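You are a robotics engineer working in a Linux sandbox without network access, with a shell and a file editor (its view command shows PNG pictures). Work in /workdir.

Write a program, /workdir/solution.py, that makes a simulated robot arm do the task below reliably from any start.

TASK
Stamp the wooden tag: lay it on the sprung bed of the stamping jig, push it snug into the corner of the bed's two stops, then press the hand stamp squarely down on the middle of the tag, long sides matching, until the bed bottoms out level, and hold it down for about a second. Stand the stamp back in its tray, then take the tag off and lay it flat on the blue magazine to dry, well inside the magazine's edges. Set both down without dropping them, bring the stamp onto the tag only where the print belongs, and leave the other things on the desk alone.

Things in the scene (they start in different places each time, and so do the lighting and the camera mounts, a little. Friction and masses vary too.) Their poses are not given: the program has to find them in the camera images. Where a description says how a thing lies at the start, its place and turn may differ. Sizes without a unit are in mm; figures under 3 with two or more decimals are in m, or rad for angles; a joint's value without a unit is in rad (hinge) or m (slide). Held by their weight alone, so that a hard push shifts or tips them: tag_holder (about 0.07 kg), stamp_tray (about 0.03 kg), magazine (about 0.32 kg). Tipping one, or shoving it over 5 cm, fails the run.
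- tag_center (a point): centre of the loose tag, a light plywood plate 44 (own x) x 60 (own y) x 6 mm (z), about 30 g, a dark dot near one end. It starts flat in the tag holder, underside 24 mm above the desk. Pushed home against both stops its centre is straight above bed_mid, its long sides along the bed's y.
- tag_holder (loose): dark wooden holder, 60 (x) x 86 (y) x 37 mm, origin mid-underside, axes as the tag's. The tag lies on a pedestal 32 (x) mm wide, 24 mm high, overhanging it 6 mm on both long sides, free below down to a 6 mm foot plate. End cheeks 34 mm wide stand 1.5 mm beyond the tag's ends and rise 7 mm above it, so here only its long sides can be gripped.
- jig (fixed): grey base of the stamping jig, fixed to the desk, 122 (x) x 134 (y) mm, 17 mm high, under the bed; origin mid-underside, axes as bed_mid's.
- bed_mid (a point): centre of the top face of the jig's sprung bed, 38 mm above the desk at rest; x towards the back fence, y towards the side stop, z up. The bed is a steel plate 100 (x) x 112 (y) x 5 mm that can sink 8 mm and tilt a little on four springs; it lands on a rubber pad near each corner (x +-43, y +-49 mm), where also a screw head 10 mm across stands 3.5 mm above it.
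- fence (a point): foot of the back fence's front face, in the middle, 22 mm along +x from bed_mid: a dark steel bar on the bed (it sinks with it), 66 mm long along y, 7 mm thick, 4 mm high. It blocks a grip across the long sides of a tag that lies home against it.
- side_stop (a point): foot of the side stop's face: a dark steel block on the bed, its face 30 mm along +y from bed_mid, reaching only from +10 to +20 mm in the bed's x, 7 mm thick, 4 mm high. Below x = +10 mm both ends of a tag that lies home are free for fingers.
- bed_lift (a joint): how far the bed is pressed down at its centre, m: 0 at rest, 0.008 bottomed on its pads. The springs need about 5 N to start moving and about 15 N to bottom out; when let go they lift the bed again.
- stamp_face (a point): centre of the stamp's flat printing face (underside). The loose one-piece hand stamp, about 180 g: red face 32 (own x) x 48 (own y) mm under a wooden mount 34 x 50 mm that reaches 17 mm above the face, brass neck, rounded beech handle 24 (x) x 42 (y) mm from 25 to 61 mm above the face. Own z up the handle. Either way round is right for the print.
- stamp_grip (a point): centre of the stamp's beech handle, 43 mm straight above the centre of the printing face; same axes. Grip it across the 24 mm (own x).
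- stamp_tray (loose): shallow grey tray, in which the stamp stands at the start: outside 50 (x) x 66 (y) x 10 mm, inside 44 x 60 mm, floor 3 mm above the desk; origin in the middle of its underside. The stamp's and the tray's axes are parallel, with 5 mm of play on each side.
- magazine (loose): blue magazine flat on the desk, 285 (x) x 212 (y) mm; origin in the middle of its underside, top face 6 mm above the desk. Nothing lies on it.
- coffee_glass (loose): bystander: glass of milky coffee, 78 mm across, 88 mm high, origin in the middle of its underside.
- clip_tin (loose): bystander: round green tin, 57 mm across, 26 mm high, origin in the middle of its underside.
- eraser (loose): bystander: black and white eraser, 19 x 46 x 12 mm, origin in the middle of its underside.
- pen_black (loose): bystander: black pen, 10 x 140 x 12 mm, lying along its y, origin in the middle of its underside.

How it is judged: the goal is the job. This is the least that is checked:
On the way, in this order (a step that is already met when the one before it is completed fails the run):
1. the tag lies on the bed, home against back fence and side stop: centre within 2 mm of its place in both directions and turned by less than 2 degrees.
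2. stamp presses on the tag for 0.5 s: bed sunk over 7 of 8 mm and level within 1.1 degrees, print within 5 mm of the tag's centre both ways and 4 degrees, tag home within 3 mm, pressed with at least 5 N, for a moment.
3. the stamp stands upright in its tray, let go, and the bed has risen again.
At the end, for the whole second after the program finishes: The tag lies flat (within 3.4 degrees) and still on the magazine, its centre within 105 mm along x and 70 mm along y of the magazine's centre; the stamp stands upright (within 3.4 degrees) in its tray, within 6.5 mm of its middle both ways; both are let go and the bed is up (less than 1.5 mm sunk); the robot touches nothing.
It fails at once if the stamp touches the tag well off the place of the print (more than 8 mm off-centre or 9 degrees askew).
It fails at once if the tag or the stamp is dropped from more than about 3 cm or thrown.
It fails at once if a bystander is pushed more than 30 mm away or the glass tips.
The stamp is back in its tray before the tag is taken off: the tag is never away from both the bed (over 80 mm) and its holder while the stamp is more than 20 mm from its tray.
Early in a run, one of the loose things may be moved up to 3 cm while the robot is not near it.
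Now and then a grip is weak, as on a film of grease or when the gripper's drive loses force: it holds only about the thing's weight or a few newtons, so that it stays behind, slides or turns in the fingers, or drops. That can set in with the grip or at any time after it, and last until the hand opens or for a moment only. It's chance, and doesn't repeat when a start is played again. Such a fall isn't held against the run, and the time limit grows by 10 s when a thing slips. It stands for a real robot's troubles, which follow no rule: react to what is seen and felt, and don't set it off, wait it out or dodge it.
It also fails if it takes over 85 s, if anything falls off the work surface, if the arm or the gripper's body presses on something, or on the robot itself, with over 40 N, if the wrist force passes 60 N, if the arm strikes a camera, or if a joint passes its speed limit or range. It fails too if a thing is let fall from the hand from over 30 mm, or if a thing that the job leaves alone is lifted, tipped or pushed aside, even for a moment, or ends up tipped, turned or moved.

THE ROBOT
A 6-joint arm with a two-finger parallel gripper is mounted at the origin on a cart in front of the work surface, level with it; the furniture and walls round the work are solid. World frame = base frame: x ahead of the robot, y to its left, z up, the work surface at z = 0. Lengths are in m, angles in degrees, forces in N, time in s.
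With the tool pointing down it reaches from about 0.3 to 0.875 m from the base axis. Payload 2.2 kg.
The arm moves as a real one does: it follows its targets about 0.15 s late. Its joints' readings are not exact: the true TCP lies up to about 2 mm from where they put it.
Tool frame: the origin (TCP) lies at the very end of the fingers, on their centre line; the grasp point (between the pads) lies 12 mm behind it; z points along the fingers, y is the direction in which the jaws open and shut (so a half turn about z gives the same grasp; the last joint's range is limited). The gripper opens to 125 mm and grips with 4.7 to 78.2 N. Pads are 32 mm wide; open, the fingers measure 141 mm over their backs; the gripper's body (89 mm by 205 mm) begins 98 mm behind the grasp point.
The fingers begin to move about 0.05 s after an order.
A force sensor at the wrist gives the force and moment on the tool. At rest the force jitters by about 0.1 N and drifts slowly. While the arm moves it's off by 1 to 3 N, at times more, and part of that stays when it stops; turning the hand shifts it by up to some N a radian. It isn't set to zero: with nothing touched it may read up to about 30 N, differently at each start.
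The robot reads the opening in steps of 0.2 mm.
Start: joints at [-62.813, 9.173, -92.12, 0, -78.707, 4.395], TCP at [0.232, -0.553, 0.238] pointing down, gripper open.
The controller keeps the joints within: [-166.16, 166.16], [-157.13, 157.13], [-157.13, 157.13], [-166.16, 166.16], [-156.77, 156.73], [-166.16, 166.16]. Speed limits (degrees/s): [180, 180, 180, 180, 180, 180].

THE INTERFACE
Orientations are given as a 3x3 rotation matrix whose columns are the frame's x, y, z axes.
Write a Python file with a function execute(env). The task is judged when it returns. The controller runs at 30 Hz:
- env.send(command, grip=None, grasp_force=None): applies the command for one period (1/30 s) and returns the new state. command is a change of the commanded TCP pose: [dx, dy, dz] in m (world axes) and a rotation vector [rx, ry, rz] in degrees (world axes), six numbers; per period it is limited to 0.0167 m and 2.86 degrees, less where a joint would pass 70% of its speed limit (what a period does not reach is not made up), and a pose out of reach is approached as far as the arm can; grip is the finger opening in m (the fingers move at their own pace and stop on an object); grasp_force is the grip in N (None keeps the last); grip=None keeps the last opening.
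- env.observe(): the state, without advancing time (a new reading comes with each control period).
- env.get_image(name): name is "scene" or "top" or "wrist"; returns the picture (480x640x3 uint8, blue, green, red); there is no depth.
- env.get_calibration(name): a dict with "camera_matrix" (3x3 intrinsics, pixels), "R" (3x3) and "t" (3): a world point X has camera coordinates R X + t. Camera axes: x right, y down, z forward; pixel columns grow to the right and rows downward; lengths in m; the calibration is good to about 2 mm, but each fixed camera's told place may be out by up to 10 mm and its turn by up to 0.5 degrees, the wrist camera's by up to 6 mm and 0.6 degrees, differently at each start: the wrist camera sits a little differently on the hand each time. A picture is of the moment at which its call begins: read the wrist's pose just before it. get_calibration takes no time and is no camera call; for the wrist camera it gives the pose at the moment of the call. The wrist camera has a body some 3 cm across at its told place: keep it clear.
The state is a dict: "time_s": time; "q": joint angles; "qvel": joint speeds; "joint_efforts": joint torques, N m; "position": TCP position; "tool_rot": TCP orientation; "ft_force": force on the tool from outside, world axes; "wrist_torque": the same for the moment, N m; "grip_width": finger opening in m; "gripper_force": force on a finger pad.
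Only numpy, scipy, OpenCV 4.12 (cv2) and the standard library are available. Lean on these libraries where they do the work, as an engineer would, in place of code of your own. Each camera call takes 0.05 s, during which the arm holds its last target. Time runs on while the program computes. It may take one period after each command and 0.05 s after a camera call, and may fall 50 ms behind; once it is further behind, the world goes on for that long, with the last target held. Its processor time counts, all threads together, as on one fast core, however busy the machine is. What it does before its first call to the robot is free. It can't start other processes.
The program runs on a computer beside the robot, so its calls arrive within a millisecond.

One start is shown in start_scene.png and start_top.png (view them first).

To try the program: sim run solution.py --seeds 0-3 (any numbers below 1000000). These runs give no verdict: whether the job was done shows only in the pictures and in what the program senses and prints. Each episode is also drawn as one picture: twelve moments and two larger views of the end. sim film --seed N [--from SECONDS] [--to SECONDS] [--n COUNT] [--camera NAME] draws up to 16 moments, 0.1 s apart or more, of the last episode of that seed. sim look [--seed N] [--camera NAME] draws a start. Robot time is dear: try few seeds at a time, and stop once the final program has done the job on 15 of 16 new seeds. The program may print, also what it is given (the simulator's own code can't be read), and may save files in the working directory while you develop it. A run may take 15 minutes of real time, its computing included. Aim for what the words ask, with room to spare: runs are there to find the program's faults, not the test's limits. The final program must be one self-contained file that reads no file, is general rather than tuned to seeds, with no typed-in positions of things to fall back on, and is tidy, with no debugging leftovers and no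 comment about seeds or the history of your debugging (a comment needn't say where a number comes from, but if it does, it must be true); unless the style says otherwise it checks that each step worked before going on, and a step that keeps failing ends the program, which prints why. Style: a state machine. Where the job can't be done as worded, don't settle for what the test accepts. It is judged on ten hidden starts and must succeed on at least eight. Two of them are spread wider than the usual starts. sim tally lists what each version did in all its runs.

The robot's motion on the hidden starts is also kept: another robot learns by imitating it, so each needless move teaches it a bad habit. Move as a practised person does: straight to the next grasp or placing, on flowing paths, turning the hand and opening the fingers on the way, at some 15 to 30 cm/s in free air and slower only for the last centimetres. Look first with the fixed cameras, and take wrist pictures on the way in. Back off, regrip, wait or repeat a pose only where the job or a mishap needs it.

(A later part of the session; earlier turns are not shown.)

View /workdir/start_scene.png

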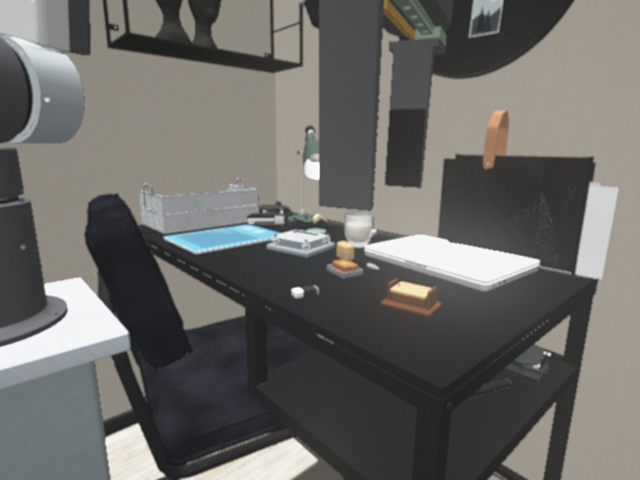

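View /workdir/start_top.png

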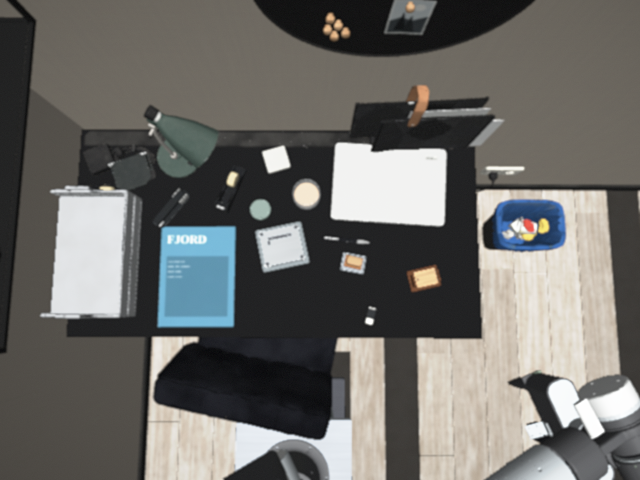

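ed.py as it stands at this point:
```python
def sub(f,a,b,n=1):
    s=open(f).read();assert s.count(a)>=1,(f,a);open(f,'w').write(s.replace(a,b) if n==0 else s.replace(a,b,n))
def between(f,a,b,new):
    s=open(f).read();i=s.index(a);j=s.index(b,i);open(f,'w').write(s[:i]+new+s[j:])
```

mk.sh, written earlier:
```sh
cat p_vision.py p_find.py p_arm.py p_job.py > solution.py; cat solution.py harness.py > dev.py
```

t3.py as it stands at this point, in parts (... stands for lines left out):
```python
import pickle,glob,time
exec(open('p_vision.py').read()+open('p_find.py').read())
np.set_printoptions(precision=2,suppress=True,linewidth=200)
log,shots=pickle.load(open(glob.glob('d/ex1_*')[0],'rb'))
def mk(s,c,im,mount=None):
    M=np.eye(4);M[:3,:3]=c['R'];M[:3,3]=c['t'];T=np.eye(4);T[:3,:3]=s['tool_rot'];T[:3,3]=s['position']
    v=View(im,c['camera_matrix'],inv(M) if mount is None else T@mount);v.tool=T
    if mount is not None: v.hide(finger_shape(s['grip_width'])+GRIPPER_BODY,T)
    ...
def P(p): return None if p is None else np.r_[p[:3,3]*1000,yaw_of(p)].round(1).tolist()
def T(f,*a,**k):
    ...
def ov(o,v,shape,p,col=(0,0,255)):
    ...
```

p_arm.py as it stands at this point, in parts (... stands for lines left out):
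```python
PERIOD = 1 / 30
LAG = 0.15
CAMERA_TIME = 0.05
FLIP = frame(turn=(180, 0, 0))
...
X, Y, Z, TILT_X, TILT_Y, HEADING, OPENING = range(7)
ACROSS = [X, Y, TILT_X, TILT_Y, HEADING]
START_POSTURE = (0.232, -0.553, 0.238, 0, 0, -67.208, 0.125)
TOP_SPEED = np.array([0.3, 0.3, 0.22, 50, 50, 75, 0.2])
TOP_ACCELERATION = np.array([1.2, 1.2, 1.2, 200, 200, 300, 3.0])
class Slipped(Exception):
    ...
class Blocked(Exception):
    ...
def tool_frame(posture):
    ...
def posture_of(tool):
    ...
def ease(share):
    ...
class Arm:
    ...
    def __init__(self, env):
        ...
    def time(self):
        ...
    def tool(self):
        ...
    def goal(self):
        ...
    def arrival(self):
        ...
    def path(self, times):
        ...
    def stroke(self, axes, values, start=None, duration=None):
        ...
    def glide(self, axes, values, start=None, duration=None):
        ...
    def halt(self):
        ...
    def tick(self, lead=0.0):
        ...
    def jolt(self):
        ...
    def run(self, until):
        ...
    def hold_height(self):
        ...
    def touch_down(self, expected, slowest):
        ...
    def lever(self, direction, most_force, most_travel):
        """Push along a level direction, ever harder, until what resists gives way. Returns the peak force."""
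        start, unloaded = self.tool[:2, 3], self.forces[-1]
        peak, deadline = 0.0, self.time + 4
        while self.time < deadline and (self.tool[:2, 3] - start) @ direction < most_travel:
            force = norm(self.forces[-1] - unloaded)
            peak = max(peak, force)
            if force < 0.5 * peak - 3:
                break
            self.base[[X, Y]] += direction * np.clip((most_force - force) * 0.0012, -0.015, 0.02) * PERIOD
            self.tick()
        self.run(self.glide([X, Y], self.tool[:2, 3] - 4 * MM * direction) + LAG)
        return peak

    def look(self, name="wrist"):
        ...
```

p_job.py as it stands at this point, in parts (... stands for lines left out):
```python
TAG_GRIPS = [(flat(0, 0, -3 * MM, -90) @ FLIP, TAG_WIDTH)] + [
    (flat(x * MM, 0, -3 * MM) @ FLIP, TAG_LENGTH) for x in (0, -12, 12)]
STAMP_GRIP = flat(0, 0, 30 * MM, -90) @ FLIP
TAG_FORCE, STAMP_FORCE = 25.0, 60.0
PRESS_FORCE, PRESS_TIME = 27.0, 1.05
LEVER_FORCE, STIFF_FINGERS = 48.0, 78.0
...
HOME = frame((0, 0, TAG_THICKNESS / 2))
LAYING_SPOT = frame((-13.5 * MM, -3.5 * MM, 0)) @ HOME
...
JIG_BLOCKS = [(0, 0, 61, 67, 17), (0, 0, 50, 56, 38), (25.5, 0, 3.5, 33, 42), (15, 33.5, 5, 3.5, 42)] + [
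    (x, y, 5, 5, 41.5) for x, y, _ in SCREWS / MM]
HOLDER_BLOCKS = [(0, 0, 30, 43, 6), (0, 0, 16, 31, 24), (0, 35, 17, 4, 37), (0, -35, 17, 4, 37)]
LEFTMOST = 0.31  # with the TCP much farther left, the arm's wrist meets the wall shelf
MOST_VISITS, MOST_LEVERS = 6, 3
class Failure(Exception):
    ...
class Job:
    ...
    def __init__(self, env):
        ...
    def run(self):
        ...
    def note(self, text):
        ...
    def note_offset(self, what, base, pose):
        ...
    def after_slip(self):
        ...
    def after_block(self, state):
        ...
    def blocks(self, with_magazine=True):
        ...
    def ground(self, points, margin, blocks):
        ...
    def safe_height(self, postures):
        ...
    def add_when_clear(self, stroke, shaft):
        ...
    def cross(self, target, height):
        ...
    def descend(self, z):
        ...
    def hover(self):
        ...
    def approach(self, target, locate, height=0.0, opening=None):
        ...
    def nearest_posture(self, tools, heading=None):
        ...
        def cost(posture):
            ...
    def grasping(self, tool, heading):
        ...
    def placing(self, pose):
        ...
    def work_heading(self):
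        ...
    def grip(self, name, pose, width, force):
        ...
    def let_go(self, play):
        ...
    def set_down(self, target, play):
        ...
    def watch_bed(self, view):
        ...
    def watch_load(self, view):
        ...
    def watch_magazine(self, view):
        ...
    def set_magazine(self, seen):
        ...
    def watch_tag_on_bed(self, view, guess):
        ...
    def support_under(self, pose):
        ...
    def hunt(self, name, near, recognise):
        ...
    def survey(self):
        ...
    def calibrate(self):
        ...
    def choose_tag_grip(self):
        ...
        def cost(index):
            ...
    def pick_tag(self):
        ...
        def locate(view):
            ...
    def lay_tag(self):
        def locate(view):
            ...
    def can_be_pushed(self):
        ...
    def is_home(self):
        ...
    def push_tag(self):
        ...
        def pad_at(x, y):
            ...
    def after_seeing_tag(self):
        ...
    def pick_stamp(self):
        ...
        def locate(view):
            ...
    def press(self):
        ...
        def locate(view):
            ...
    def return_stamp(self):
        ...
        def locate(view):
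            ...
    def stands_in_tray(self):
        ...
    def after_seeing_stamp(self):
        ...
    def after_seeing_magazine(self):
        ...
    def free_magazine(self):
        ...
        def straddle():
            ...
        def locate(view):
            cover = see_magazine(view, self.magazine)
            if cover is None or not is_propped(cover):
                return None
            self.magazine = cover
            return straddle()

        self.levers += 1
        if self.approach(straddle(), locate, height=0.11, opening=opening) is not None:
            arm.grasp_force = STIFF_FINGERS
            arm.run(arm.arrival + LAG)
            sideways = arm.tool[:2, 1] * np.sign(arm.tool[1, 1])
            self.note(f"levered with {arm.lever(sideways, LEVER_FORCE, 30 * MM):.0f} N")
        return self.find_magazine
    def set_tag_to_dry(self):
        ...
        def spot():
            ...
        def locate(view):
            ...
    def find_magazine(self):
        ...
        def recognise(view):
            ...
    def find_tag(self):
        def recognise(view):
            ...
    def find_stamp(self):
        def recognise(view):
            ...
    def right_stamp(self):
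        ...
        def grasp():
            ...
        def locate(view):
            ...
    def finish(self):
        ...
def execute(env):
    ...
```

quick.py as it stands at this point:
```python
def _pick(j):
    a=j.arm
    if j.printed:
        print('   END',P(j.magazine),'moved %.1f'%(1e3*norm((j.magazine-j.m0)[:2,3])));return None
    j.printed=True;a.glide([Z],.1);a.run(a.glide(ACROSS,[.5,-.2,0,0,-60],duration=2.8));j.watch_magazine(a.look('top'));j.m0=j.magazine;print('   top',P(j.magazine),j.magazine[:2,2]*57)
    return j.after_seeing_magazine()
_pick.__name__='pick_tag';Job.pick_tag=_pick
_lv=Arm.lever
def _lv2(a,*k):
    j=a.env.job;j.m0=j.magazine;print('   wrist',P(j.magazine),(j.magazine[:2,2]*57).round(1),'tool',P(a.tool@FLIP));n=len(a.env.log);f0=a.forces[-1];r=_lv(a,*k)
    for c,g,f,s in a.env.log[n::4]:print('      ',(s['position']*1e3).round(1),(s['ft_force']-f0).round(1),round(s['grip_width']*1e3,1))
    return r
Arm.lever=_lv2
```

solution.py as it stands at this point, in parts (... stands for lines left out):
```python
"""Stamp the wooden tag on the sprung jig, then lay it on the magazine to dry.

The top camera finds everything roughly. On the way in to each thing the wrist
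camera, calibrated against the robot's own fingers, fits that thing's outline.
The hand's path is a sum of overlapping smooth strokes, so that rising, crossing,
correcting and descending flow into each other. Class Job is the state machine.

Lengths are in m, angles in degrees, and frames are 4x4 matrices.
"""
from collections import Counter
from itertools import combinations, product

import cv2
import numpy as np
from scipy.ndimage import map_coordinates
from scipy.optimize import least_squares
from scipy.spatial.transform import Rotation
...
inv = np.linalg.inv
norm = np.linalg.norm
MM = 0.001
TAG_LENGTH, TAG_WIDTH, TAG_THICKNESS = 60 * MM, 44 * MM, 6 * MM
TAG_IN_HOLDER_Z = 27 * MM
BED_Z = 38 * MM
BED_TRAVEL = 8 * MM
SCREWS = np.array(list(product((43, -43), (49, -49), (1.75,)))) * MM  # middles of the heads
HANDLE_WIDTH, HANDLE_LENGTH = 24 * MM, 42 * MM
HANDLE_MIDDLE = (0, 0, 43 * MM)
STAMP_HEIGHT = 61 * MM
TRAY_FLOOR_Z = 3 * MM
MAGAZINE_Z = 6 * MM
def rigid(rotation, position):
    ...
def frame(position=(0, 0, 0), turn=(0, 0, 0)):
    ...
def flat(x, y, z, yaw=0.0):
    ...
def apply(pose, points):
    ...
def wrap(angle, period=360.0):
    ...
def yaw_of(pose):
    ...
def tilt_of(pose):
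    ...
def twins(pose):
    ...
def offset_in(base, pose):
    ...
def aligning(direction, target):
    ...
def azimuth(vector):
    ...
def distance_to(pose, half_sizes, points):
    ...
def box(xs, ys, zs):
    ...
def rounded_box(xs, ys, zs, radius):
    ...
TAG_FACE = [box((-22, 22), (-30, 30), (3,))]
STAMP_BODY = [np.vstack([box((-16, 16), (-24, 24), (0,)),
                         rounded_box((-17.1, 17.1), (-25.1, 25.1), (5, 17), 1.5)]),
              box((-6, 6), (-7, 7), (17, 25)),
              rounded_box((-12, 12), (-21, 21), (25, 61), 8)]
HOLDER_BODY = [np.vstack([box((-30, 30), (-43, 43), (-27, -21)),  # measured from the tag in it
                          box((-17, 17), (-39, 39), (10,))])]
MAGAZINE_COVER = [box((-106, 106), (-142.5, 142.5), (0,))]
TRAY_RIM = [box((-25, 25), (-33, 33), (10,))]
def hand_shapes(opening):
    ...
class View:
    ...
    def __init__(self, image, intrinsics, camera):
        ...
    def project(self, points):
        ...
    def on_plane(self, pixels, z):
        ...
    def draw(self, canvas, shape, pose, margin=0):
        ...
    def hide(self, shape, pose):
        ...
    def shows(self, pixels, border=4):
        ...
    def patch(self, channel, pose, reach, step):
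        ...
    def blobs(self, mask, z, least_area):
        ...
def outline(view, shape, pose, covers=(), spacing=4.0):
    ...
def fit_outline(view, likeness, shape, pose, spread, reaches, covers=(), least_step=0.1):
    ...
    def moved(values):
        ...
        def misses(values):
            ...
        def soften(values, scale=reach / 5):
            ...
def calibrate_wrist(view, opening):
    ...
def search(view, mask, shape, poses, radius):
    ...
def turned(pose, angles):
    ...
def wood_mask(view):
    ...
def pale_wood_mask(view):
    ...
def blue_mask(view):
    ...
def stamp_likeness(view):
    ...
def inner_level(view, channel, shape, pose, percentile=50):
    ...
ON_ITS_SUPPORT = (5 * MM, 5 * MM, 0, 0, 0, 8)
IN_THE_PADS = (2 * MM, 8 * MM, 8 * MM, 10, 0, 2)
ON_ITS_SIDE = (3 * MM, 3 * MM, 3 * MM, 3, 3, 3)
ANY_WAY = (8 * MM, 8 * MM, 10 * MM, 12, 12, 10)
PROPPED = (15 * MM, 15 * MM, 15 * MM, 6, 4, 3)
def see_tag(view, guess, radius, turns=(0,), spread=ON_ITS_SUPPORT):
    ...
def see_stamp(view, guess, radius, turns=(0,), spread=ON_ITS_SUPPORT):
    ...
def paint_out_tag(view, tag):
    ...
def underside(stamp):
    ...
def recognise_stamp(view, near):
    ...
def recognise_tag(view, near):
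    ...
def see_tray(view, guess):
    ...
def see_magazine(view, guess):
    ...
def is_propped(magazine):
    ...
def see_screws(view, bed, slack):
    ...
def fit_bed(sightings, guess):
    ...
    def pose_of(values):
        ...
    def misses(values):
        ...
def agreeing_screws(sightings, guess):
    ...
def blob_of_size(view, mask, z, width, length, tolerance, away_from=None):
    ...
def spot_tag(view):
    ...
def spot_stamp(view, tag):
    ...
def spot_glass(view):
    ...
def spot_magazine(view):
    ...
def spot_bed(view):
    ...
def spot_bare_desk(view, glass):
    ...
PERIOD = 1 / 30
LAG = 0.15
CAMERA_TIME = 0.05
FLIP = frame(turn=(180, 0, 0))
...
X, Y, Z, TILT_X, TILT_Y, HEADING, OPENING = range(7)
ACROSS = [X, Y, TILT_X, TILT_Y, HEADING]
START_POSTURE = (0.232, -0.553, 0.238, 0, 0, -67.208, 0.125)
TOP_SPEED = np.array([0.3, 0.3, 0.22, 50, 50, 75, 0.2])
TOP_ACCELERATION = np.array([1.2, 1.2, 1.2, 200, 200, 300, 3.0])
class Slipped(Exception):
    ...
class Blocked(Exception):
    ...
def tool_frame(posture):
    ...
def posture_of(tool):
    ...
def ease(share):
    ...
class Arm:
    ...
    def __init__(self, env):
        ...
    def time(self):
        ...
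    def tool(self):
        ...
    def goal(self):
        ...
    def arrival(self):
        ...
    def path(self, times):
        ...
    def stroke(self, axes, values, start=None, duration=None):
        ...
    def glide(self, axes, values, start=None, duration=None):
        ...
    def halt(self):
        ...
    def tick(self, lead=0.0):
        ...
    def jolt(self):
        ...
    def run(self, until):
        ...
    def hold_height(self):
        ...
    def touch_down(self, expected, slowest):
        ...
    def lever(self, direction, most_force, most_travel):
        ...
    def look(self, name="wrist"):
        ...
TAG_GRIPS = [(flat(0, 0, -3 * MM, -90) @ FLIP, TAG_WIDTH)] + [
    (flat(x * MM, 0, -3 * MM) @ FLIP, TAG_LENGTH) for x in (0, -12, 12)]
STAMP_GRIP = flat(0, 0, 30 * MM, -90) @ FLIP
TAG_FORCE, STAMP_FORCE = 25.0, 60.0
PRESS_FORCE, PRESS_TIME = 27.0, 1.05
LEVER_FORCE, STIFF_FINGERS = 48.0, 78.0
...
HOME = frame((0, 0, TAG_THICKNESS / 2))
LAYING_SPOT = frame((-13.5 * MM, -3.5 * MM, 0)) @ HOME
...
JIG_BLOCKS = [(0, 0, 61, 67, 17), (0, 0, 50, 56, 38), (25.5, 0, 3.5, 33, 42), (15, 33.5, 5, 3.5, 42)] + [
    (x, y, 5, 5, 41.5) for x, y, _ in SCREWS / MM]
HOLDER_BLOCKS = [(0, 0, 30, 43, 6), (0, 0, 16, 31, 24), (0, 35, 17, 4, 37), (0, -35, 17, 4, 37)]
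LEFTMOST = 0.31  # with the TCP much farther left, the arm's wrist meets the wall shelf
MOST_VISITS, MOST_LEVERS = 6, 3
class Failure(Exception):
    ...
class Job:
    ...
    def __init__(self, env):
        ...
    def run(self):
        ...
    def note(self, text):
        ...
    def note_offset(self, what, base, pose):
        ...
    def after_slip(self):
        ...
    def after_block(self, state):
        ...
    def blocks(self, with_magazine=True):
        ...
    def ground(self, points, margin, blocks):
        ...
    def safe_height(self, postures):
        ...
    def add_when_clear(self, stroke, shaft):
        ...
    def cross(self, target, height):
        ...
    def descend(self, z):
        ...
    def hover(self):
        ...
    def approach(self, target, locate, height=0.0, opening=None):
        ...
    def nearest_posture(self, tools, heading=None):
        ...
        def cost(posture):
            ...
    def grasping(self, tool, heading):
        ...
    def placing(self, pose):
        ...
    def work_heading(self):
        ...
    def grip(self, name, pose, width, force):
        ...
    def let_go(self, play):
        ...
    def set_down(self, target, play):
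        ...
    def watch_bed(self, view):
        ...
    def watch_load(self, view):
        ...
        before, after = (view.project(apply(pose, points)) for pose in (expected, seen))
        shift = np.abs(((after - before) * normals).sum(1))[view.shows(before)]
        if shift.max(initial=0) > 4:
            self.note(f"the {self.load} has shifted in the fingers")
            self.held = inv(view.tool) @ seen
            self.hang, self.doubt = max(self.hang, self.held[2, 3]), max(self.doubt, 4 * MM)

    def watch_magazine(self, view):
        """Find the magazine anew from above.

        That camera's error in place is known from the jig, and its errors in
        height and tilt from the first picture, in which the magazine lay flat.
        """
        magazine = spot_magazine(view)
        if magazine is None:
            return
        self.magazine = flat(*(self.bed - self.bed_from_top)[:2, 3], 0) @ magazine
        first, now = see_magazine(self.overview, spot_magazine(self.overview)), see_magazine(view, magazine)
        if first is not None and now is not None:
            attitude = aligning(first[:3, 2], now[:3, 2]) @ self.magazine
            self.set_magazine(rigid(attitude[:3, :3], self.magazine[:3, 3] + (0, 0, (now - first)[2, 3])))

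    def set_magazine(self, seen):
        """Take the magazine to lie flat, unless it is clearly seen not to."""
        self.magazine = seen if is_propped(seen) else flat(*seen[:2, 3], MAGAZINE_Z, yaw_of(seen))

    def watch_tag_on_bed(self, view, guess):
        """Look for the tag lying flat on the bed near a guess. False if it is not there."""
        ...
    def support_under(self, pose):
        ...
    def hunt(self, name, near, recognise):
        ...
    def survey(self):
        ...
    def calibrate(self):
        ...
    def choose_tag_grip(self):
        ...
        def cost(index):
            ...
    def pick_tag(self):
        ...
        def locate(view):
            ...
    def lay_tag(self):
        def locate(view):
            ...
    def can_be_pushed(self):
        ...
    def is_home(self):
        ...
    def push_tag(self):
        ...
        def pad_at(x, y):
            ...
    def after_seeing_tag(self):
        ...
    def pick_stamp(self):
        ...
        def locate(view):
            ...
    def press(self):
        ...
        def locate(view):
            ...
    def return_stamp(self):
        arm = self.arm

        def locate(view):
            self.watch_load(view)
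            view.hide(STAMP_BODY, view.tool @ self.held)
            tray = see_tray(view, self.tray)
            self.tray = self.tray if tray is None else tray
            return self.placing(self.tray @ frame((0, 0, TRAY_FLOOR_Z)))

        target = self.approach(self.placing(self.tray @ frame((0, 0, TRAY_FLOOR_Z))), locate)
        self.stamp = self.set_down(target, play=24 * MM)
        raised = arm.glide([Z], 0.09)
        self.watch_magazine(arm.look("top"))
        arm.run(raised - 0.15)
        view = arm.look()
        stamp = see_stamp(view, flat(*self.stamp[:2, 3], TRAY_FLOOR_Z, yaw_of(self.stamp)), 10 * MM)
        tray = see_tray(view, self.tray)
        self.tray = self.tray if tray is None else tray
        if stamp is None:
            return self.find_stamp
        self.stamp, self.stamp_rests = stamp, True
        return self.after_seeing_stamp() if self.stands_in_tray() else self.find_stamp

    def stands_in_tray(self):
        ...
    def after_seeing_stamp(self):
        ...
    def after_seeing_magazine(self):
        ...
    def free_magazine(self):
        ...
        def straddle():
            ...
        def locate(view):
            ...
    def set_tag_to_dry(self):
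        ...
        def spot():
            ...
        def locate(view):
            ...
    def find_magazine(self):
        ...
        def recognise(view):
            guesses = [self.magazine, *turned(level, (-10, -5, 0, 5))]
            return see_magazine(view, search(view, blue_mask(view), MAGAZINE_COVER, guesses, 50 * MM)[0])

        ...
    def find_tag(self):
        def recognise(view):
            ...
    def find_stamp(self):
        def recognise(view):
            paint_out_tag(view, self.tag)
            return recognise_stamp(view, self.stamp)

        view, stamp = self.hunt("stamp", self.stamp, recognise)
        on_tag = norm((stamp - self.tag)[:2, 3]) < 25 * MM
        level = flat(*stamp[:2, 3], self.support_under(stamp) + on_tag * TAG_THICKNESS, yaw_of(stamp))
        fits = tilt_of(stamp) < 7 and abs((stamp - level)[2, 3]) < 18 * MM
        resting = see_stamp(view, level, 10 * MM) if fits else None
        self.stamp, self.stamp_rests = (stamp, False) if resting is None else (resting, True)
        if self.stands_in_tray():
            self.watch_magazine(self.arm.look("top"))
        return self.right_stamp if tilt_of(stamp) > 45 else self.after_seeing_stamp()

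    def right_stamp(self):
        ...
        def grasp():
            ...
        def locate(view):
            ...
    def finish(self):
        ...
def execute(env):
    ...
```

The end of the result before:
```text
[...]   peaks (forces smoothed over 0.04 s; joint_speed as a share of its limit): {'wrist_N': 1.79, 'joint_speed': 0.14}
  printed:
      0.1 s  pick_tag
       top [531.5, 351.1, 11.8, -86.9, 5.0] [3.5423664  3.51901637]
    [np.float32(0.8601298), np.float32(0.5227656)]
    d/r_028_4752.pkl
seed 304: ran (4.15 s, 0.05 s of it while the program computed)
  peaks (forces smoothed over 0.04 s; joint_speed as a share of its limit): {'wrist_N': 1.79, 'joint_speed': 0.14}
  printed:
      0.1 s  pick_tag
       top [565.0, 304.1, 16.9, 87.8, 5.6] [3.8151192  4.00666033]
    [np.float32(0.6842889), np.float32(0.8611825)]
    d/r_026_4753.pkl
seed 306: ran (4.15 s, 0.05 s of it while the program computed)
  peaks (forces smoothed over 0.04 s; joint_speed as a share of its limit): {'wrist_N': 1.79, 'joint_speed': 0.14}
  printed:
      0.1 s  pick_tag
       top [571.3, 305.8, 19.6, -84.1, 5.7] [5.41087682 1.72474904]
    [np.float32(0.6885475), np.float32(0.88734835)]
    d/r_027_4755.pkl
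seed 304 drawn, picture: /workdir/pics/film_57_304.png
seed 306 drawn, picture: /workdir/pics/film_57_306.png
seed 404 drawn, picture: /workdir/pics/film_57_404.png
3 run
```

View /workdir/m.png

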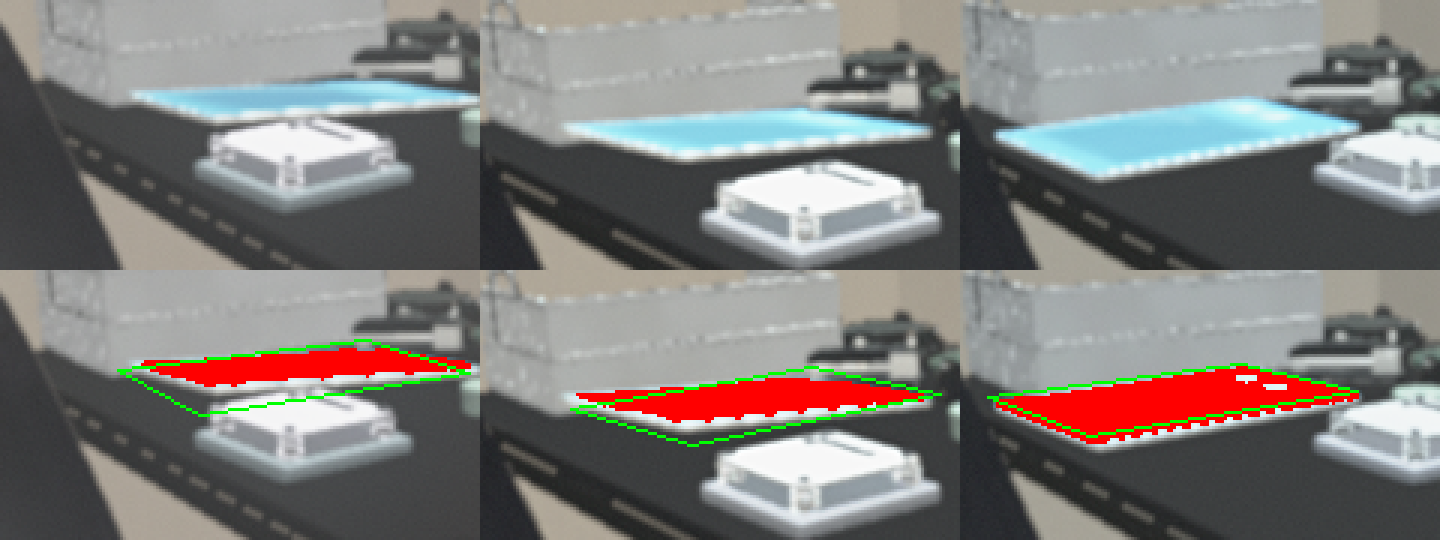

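```bash
cd /workdir && python3 - <<'E'
from ed import *
J='p_job.py'
between(J,'    def watch_magazine','    def set_magazine','''    def watch_magazine(self):
        """Find the magazine anew from above; if it seems tilted, check that from the side.

        The top camera's error in place is known from the jig, and its errors in
        height and tilt from the first picture, in which the magazine lay flat.
        """
        view = self.arm.look("top")
        spotted = spot_magazine(view)
        if spotted is None:
            return
        level = self.magazine = flat(*(self.bed - self.bed_from_top)[:2, 3], 0) @ spotted
        first, now = see_magazine(self.overview, spot_magazine(self.overview)), see_magazine(view, spotted)
        if first is None or now is None:
            return
        attitude = aligning(first[:3, 2], now[:3, 2]) @ level
        tilted = rigid(attitude[:3, :3], level[:3, 3] + (0, 0, (now - first)[2, 3]))
        if is_propped(tilted):
            side = self.arm.look("scene")
            as_level, as_tilted = (search(side, blue_mask(side), MAGAZINE_COVER, [pose], 25 * MM)[1]
                                   for pose in (level, tilted))
            if as_level < max(as_tilted, 0.7):
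                self.magazine = tilted

''')
sub(J,'self.watch_magazine(arm.look("top"))','self.watch_magazine()')
sub(J,'self.watch_magazine(self.arm.look("top"))','self.watch_magazine()')
sub(J,'(-10, -5, 0, 5))]','(-14, -7, 0, 7))]')
sub('p_vision.py','''Class Job is the state machine.
''','''Class Job is the state machine.
Beside the steps of the job it has states that find a lost tag or stamp again,
stand a fallen stamp up, and free a magazine that has got wedged.
''')
E
sh mk.sh; grep -n "watch_magazine" solution.py; awk 'length>120' solution.py; md5sum solution.py; sim run solution.py --seeds 500-503 | grep -vE "s  (survey|calibrate)$"
```

```text
1022:    def watch_magazine(self):
1290:        self.watch_magazine()
1413:            self.watch_magazine()
5b10fefe377d54c5677714db1a93bcfb  solution.py
seed 500: ran (38.1 s, 0.22 s of it while the program computed)
  peaks (forces smoothed over 0.04 s; joint_speed as a share of its limit): {'wrist_N': 25.77, 'joint_speed': 0.24}
  printed:
      0.1 s  pick_tag
      3.5 s  lay_tag
      5.8 s  push_tag
      7.7 s  tag from its home: +0.1 mm, -0.3 mm, -0.1 degrees
      7.7 s  pick_stamp
     10.8 s  press
     11.3 s  the stamp has slipped out of the fingers
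     11.3 s  find_stamp
     12.6 s  stamp from the tray's middle: -4.2 mm, +2.4 mm, -1.8 degrees
     12.6 s  pick_stamp
     13.7 s  press
     18.7 s  pressed 8.1 mm down with 28 N
     19.0 s  return_stamp
     22.8 s  stamp from the tray's middle: +1.6 mm, -1.3 mm, -0.5 degrees
     22.8 s  the magazine is wedged, 14 degrees from flat
     22.8 s  free_magazine
     29.0 s  levered with 8 N
     29.0 s  find_magazine
     31.4 s  pick_tag
     33.7 s  set_tag_to_dry
     36.6 s  finish
     36.6 s  tag from the magazine's middle: -17.3 mm, -10.9 mm, -62.2 degrees
seed 501: ran (27.67 s, 0.12 s of it while the program computed)
  peaks (forces smoothed over 0.04 s; joint_speed as a share of its limit): {'wrist_N': 26.04, 'joint_speed': 0.31}
  printed:
      0.1 s  pick_tag
      3.3 s  lay_tag
      6.1 s  push_tag
      8.0 s  tag from its home: +0.1 mm, -0.3 mm, -0.2 degrees
      8.0 s  pick_stamp
     11.2 s  press
     16.2 s  pressed 7.9 mm down with 28 N
     16.5 s  return_stamp
     20.4 s  stamp from the tray's middle: +1.5 mm, -0.1 mm, +0.0 degrees
     20.4 s  pick_tag
     23.5 s  set_tag_to_dry
     26.2 s  finish
     26.2 s  tag from the magazine's middle: +17.8 mm, +1.4 mm, -79.1 degrees
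seed 502: ran (26.68 s, 0.1 s of it while the program computed)
  peaks (forces smoothed over 0.04 s; joint_speed as a share of its limit): {'wrist_N': 26.25, 'joint_speed': 0.3}
  printed:
      0.1 s  pick_tag
      2.3 s  lay_tag
      2.6 s  the tag has slipped out of the fingers
      2.6 s  find_tag
      3.6 s  pick_tag
      4.7 s  lay_tag
      8.3 s  push_tag
     10.1 s  tag from its home: +0.2 mm, -0.1 mm, -0.1 degrees
     10.1 s  pick_stamp
     12.3 s  press
     16.3 s  pressed 7.8 mm down with 28 N
     16.6 s  return_stamp
     19.6 s  stamp from the tray's middle: +1.4 mm, -0.3 mm, -0.5 degrees
     19.6 s  pick_tag
     22.3 s  set_tag_to_dry
     25.2 s  finish
     25.2 s  tag from the magazine's middle: +16.0 mm, +0.5 mm, +84.6 degrees
seed 503: ran (24.11 s, 0.11 s of it while the program computed)
  peaks (forces smoothed over 0.04 s; joint_speed as a share of its limit): {'wrist_N': 25.86, 'joint_speed': 0.26}
  printed:
      0.1 s  pick_tag
      2.5 s  lay_tag
      5.8 s  push_tag
      7.7 s  tag from its home: -0.4 mm, -0.0 mm, -0.7 degrees
      7.7 s  pick_stamp
     10.0 s  press
     14.1 s  pressed 7.9 mm down with 27 N
     14.4 s  return_stamp
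     17.6 s  stamp from the tray's middle: +1.1 mm, -2.2 mm, -0.3 degrees
     17.6 s  pick_tag
     20.0 s  set_tag_to_dry
     22.6 s  finish
     22.6 s  tag from the magazine's middle: +19.0 mm, +1.1 mm, -88.9 degrees
seed 500 drawn, picture: /workdir/pics/film_61_500.png
seed 501 drawn, picture: /workdir/pics/film_61_501.png
seed 502 drawn, picture: /workdir/pics/film_61_502.png
seed 503 drawn, picture: /workdir/pics/film_61_503.png
4 run
```

View /workdir/pics/film_61_500.png

```bash
cd /workdir && sim film --seed 500 --from 25.5 --to 31.5 --n 12 --camera wrist; sim film --seed 500 --from 0 --to 22.5 --n 2 --camera top; sim tally | tail -1
```

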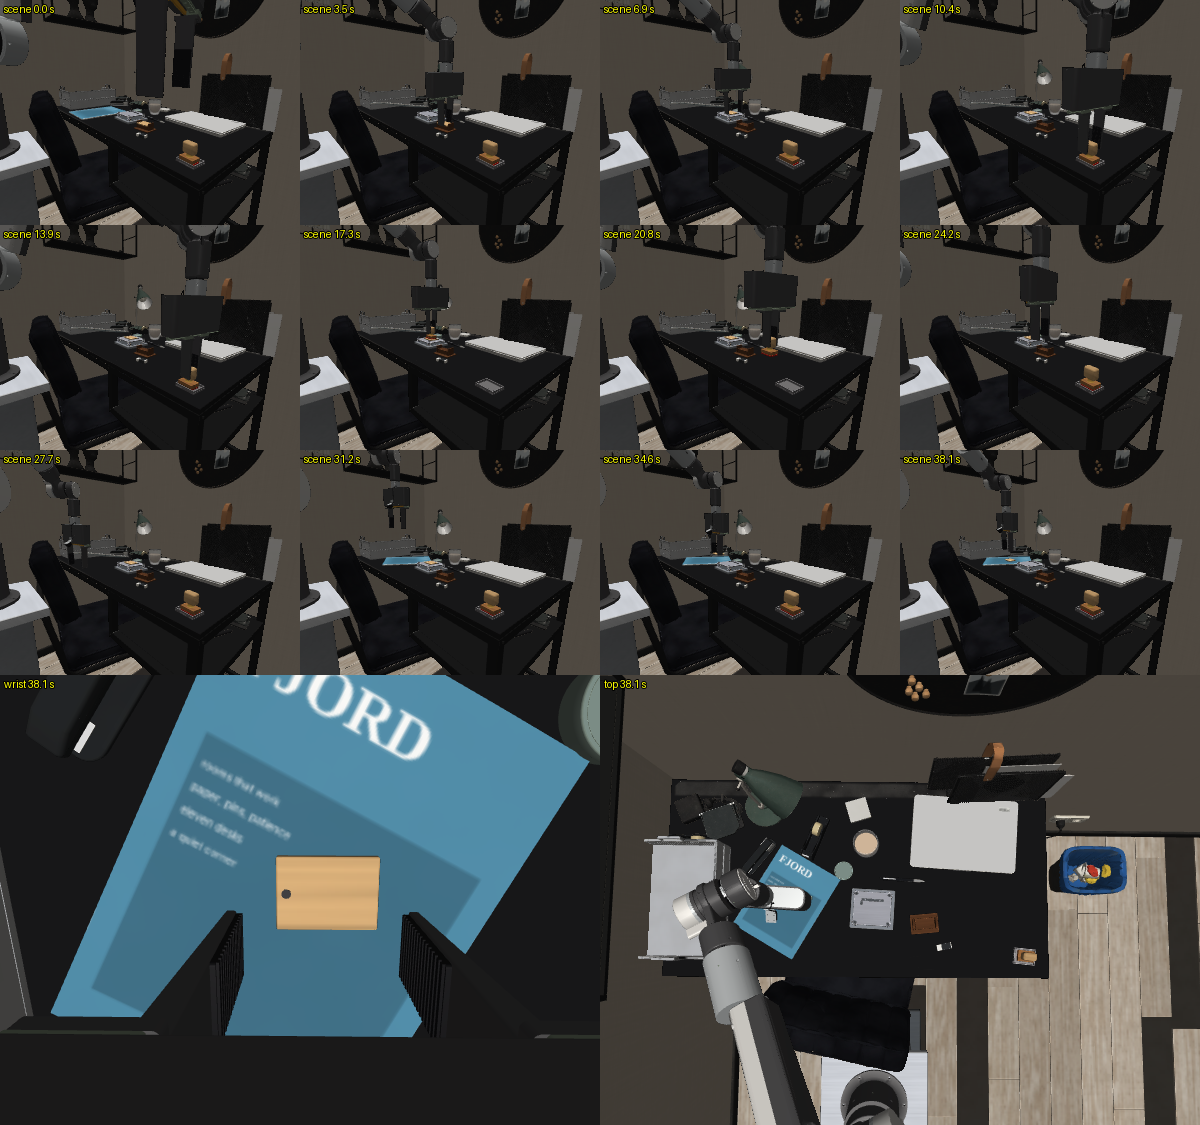

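```text
picture: /workdir/pics/part_14_500.png
picture: /workdir/pics/part_15_500.png
version 21, solution.py as it stands: 4 runs, on seeds 500-503; peak wrist force 26 N, highest fall 21 mm, largest shift of a thing to be left alone 4 mm
```

```bash
cd /workdir && python3 - <<'E'
import cv2,numpy as np
a=cv2.imread('pics/part_15_500.png');e=cv2.imread('pics/film_61_500.png')[675:,600:]
ims=[a[:450,:600],a[:450,600:],e]
o=[cv2.resize(i[130:320,100:300],None,fx=2,fy=2,interpolation=cv2.INTER_CUBIC) for i in ims]
w=cv2.imread('pics/part_14_500.png')
cv2.imwrite('m.png',(255*(np.vstack([np.hstack(o),w])/255.)**.7).astype(np.uint8))
for i in ims:
    b,g,r=cv2.split(i.astype(int));m=((g-r>8)&(g-b>3)&(g>90)).astype(np.uint8);m[:170]=0;m[230:]=0;m[:,:220]=0;m[:,270:]=0
    print(np.argwhere(m).mean(0),m.sum())
E
```

View /workdir/m.png

```text
[195.35447761 243.1641791 ] 268
[195.35447761 243.1641791 ] 268
[195.32958801 243.18726592] 267
```

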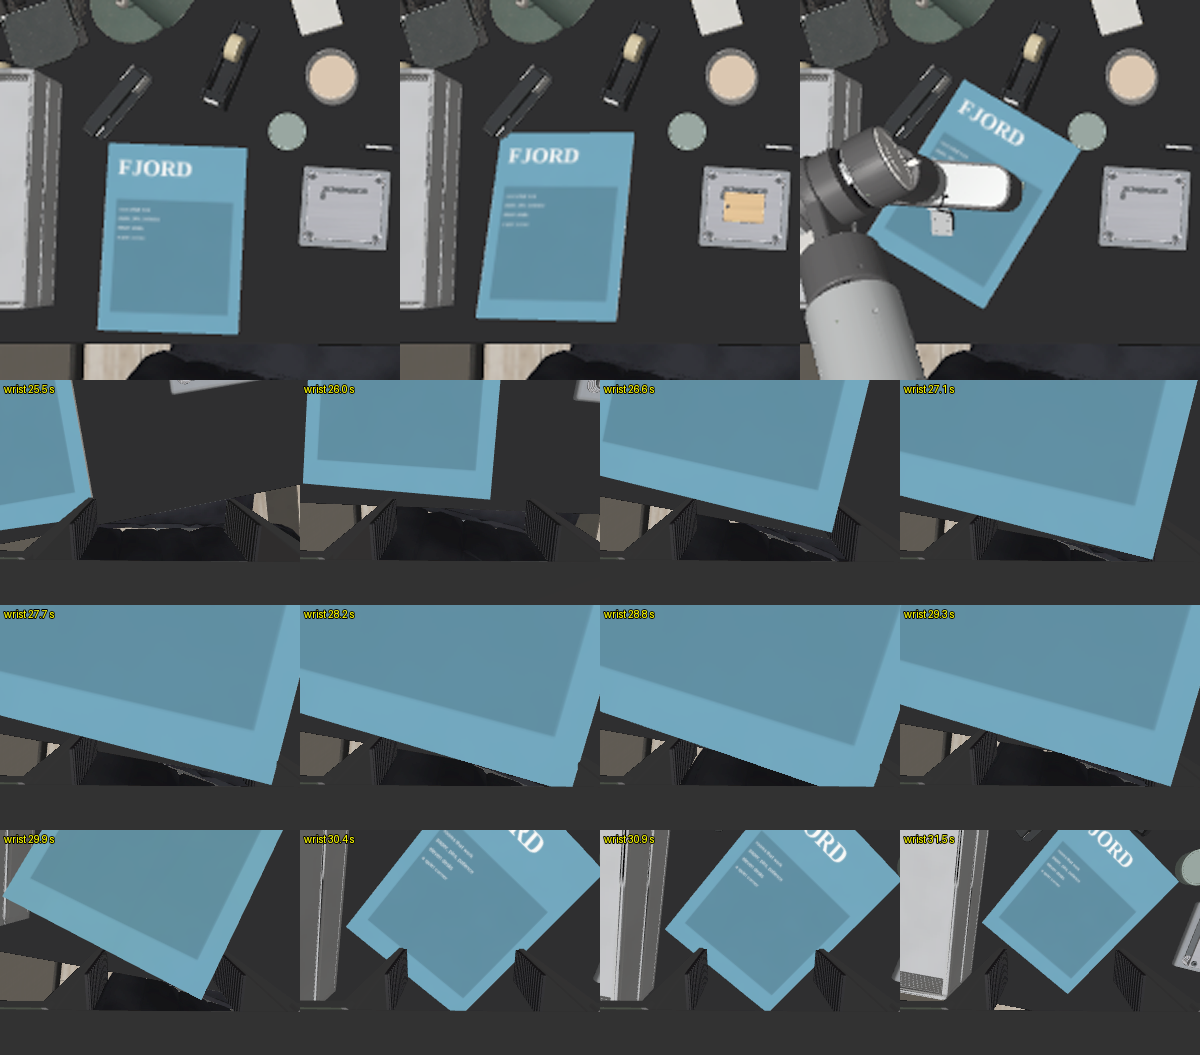

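```bash
cd /workdir && sim film --seed 500 --from 28.9 --to 30.4 --n 16 --camera wrist; sim film --seed 500 --from 28.0 --to 30.2 --n 12 --camera scene; python3 - <<'E'
import cv2,numpy as np
a=cv2.imread('pics/part_16_500.png');b=cv2.imread('pics/part_17_500.png')
t=[cv2.resize(b[r*225+50:r*225+135,c*300+40:c*300+153],(300,225),interpolation=cv2.INTER_CUBIC) for r in range(3) for c in range(4)]
cv2.imwrite('m.png',(255*(np.vstack([a]+[np.hstack(t[i:i+4]) for i in (0,4,8)])/255.)**.6).astype(np.uint8))
E
```

View /workdir/m.png

```text
picture: /workdir/pics/part_16_500.png
picture: /workdir/pics/part_17_500.png
```

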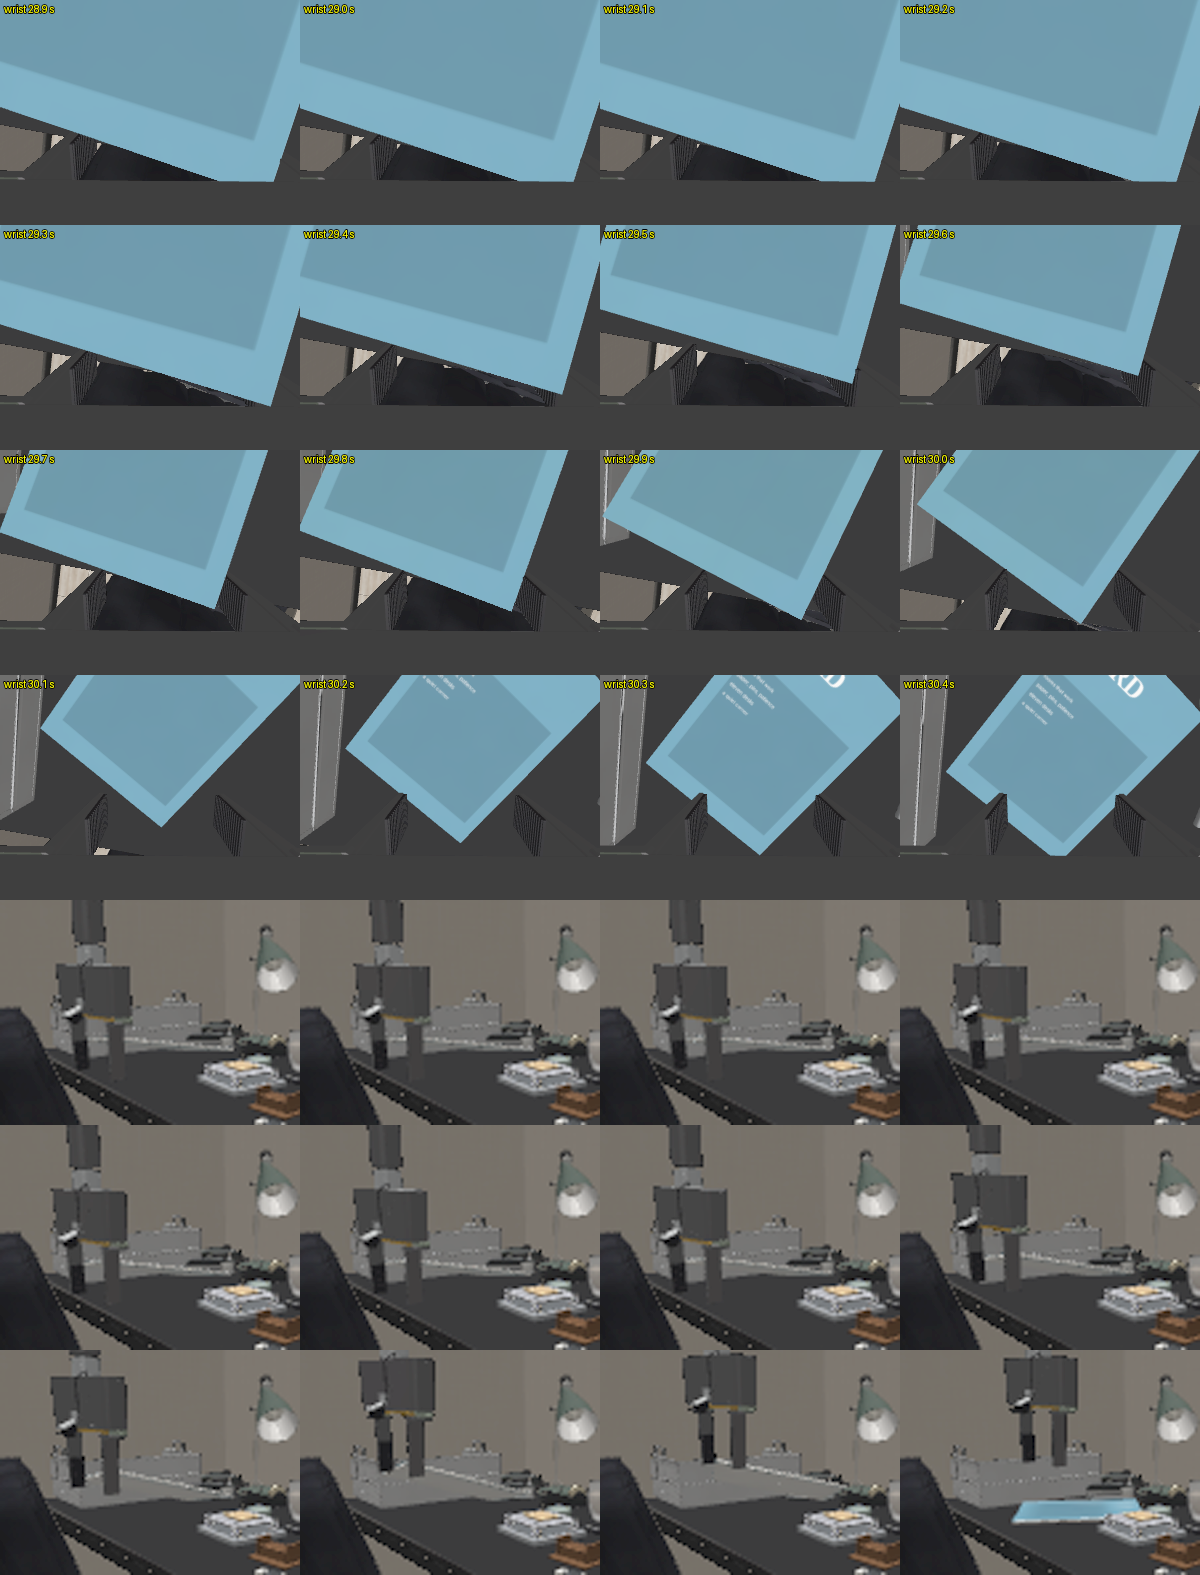

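```bash
cd /workdir && python3 - <<'E'
from ed import *
J='p_job.py'
sub('p_arm.py','''        self.run(self.glide([X, Y], self.tool[:2, 3] - 4 * MM * direction) + LAG)
''','')
sub('p_arm.py','self.time + 4\n','self.time + 5\n')
sub(J,'''            sideways = arm.tool[:2, 1] * np.sign(arm.tool[1, 1])
            self.note(f"levered with {arm.lever(sideways, LEVER_FORCE, 30 * MM):.0f} N")
''','''            ahead, left = (arm.tool[:2, :2] * np.sign(arm.tool[0, 0]) * (1, -1)).T
            clear = arm.goal[[X, Y]] - 10 * MM * ahead
            self.note(f"levered with {arm.lever(left, LEVER_FORCE, 55 * MM):.0f} N")
            arm.run(arm.glide([X, Y], clear, duration=0.4))
''')
sub(J,'''            ahead, left = (arm.tool[:2, :2] * np.sign(arm.tool[0, 0]) * (1, -1)).T
''','''            ahead, left = flat(0, 0, 0, wrap(arm.goal[HEADING], 180))[:2, :2].T
''')
E
sh mk.sh; cat dev.py quick.py | sed "s/j.watch_magazine(a.look('top'))/j.watch_magazine()/" > jam.py; sim run jam.py --seeds 500 | grep -vE "s  (survey|calibrate)$|magazine \["; sim tally | tail -2
```

```text
seed 500: ran (30.22 s, 0.15 s of it while the program computed)
  peaks (forces smoothed over 0.04 s; joint_speed as a share of its limit): {'wrist_N': 47.67, 'joint_speed': 0.22}
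  printed:
      0.1 s  pick_tag
       top [564.0, 298.0, 38.3, 85.6, 13.0] [9.99512106 8.0882983 ]
      3.1 s  the magazine is wedged, 13 degrees from flat
      3.1 s  free_magazine
       wrist [553.8, 288.8, 46.7, 88.5, 14.0] [10.9  8.5] tool [401.5, 237.6, 6.8, 10.6, 0.1]
           [402.2 238.1   6.7] [0.6 0.5 0.3] 120.0
           [402.6 238.5   6.2] [0.5 0.  0.5] 120.0
           [401.2 240.1   5.3] [-0.3 -0.3  0.6] 120.0
           [401.1 243.4   5.4] [0.4 0.3 0.7] 120.0
           [400.7 246.4   5.4] [0.1 0.5 1.2] 120.0
           [400.2 249.2   5.4] [ 0.1 -0.6  1.3] 120.0
           [398.8 251.3   5. ] [-2.  -1.4  1.8] 120.0
           [397.5 253.2   4.8] [-3.4 -3.   1.9] 120.0
           [397.9 256.5   5.4] [-2.8 -3.2  2.7] 120.0
           [396.9 258.8   5.1] [-4.1 -4.4  2.9] 120.0
           [395.4 260.6   4.7] [-5.6 -5.1  3.6] 120.0
           [395.7 263.8   5. ] [-4.5 -5.1  3. ] 120.0
           [395.  266.3   5. ] [-5.2 -4.8  3.5] 120.0
           [394.5 268.9   4.7] [-4.1 -3.2  2.3] 120.0
           [394.4 271.9   5.1] [-4.3 -4.3  2.8] 120.0
           [393.7 274.3   4.8] [-4.4 -3.4  2.5] 120.0
           [393.  276.8   4.8] [-5.2 -4.9  3.3] 120.0
           [393.4 280.2   5.2] [-3.  -3.1  2.4] 120.0
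           [392.7 282.7   5.1] [-4.2 -3.5  2.6] 120.0
           [392.5 285.7   5.2] [-3.7 -2.9  2.5] 120.0
           [391.5 287.9   4.9] [-5.4 -4.6  2.6] 120.0
           [391.8 291.2   5.2] [-3.3 -2.9  2.1] 120.0
      9.1 s  levered with 9 N
      9.7 s  find_magazine
          hunt [543.2, 308.6, 54.6, 80.9, 16.3]
     11.2 s  the magazine is wedged, 16 degrees from flat
     11.2 s  free_magazine
       wrist [542.8, 308.0, 53.3, 80.8, 16.1] [13.1  8.9] tool [386.7, 279.0, 6.8, 2.8, 0.1]
           [387.1 279.4   6.6] [0.3 0.3 0.4] 120.0
           [387.3 280.4   6.2] [0.4 0.7 0.9] 120.0
           [386.  281.9   5.1] [-0.2  0.4  0.7] 120.0
           [386.6 285.2   5.5] [0.4 0.5 1. ] 120.0
           [386.7 288.1   5.5] [0.5 0.3 0.2] 120.0
           [386.5 290.9   5.4] [-0.4 -0.6  0.6] 120.0
           [385.9 293.2   5.2] [-1.5 -1.1  1.9] 120.0
           [385.6 295.7   5.2] [-1.7 -1.   1.3] 120.0
           [385.3 298.2   5.2] [-2.4 -1.8  2. ] 120.0
           [385.1 300.8   5.2] [-2.8 -2.   2.2] 120.0
           [385.2 303.7   5.3] [-2.5 -1.8  2.1] 120.0
           [385.4 306.7   5.4] [-2.4 -2.   1.8] 120.0
           [385.5 309.7   5.5] [-2.4 -2.   1.6] 120.0
           [385.2 312.2   5.5] [-2.7 -1.9  1.6] 120.0
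           [384.3 312.9   5. ] [-1.7 -6.9  2.5] 120.0
           [383.8 313.1   4.6] [ -0.9 -12.1   3.3] 120.2
           [383.4 313.1   4.2] [  0.8 -17.5   3.9] 120.2
           [383.  313.1   3.8] [  2.6 -22.9   4.3] 120.2
           [382.6 313.    3.4] [  3.7 -28.1   5.1] 120.4
           [382.3 312.9   3. ] [  5.  -34.1   7.5] 120.4
           [382.3 312.9   3.2] [  5.4 -40.   11.4] 120.4
           [382.3 313.    3.5] [  5.8 -43.   13.9] 120.4
           [382.1 313.    3.5] [  5.3 -44.3  15.1] 120.4
           [382.  313.    3.5] [  5.  -44.8  15.9] 120.4
           [381.9 313.    3.5] [  4.8 -44.8  16.1] 120.4
           [381.9 313.1   3.6] [  4.4 -44.5  16.1] 120.4
           [381.8 313.    3.5] [  4.2 -44.7  16.4] 120.4
           [381.8 313.    3.6] [  4.3 -44.7  16.6] 120.4
           [381.8 313.1   3.6] [  4.  -44.7  16.8] 120.4
           [381.8 313.1   3.6] [  3.9 -44.9  16.8] 120.4
           [381.8 313.1   3.6] [  4.  -44.8  16.8] 120.4
           [381.8 313.    3.6] [  4.1 -44.9  16.9] 120.4
           [381.8 313.1   3.6] [  4.2 -44.9  16.7] 120.4
           [381.8 313.1   3.6] [  4.1 -45.   16.7] 120.4
           [381.8 313.1   3.6] [  4.  -44.9  16.7] 120.4
           [381.8 313.1   3.6] [  4.2 -44.9  16.8] 120.4
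           [381.8 313.1   3.6] [  4.  -44.8  16.8] 120.4
           [381.8 313.1   3.6] [  4.1 -45.1  16.8] 120.4
     18.1 s  levered with 48 N
     18.7 s  find_magazine
          hunt [533.0, 313.3, 30.8, 77.4, 8.1]
     20.3 s  the magazine is wedged, 8 degrees from flat
     20.3 s  free_magazine
       wrist [532.4, 313.0, 30.4, 77.4, 8.2] [6.1 5.3] tool [370.6, 291.4, 7.9, -0.7, 0.0]
           [371.  291.8   7.6] [ 0.4 -0.1  0.6] 120.0
           [370.9 292.6   6.5] [0.7 0.3 0.4] 120.0
           [369.9 294.2   5.3] [-0.3 -0.2  0.7] 120.0
           [370.5 297.5   5.6] [0.6 0.1 0.5] 120.0
           [370.7 300.2   5.5] [-0.1 -0.5  0.7] 120.0
           [370.  302.3   5. ] [-2.1 -1.1  0.7] 120.0
           [370. 305.   5.] [-2.1 -1.9  1.4] 120.0
           [369.4 307.1   4.9] [-3.7 -2.6  1.2] 120.0
           [370.5 310.6   5.4] [-2.3 -1.4  1.1] 120.0
           [370.3 312.    5.1] [-2.2 -5.3  1.1] 120.0
           [370.  312.2   4.6] [-1.1 -9.9  1.6] 120.2
           [369.7 312.4   4.2] [  0.1 -14.2   2. ] 120.2
           [369.4 312.5   3.8] [  1.6 -18.8   2.2] 120.2
           [369.1 312.6   3.3] [  2.9 -23.4   2.5] 120.2
           [368.9 312.7   2.9] [  4.1 -28.1   5. ] 120.4
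           [368.9 312.8   3.2] [  4.4 -34.2   9.9] 120.4
           [368.9 312.8   3.5] [  4.8 -39.   13.6] 120.4
           [368.9 312.9   3.7] [  5.  -42.3  16.7] 120.4
           [368.9 312.9   3.8] [  4.5 -43.4  17.8] 120.4
           [368.8 312.9   3.8] [  4.8 -43.8  18.3] 120.4
           [368.8 312.9   3.8] [  4.6 -44.2  18.5] 120.4
           [368.8 312.9   3.8] [  4.7 -44.1  18.3] 120.4
           [368.8 312.9   3.8] [  4.6 -44.2  18.7] 120.4
           [368.8 312.9   3.8] [  4.7 -44.   18.5] 120.4
           [368.8 312.9   3.8] [  4.5 -44.   18.5] 120.4
           [368.8 312.9   3.8] [  4.6 -44.   18.6] 120.4
           [368.8 312.9   3.8] [  4.5 -44.1  18.5] 120.4
           [368.8 312.9   3.8] [  4.6 -44.1  18.6] 120.4
           [368.9 312.9   3.8] [  4.6 -44.1  18.7] 120.4
           [368.9 312.9   3.9] [  4.6 -44.1  18.6] 120.4
           [368.8 312.9   3.9] [  4.8 -44.2  18.5] 120.4
           [368.8 312.9   3.9] [  4.7 -44.1  18.5] 120.4
           [368.8 312.9   3.8] [  4.6 -44.2  18.8] 120.4
           [368.9 312.9   3.8] [  4.6 -44.1  18.5] 120.4
           [368.8 312.9   3.8] [  4.7 -44.2  18.5] 120.4
           [368.8 312.9   3.9] [  4.7 -44.2  18.7] 120.4
           [368.8 312.9   3.8] [  4.8 -44.1  18.6] 120.4
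           [368.8 312.9   3.8] [  4.5 -44.1  18.5] 120.4
     26.9 s  levered with 48 N
     27.4 s  find_magazine
          hunt [531.7, 316.3, 30.2, 75.9, 7.2]
     28.9 s  the magazine is wedged, 7 degrees from flat
     28.9 s  pick_tag
       END [531.7, 316.3, 30.2, 75.9, 7.2] moved 3.4
    d/r_029_5043.pkl
seed 500 drawn, picture: /workdir/pics/film_62_500.png
1 run
version 22, jam.py: 1 runs, on seeds 500; peak wrist force 48 N, highest fall 1 mm, largest shift of a thing to be left alone 0 mm
The program as it stands hasn't run.
```

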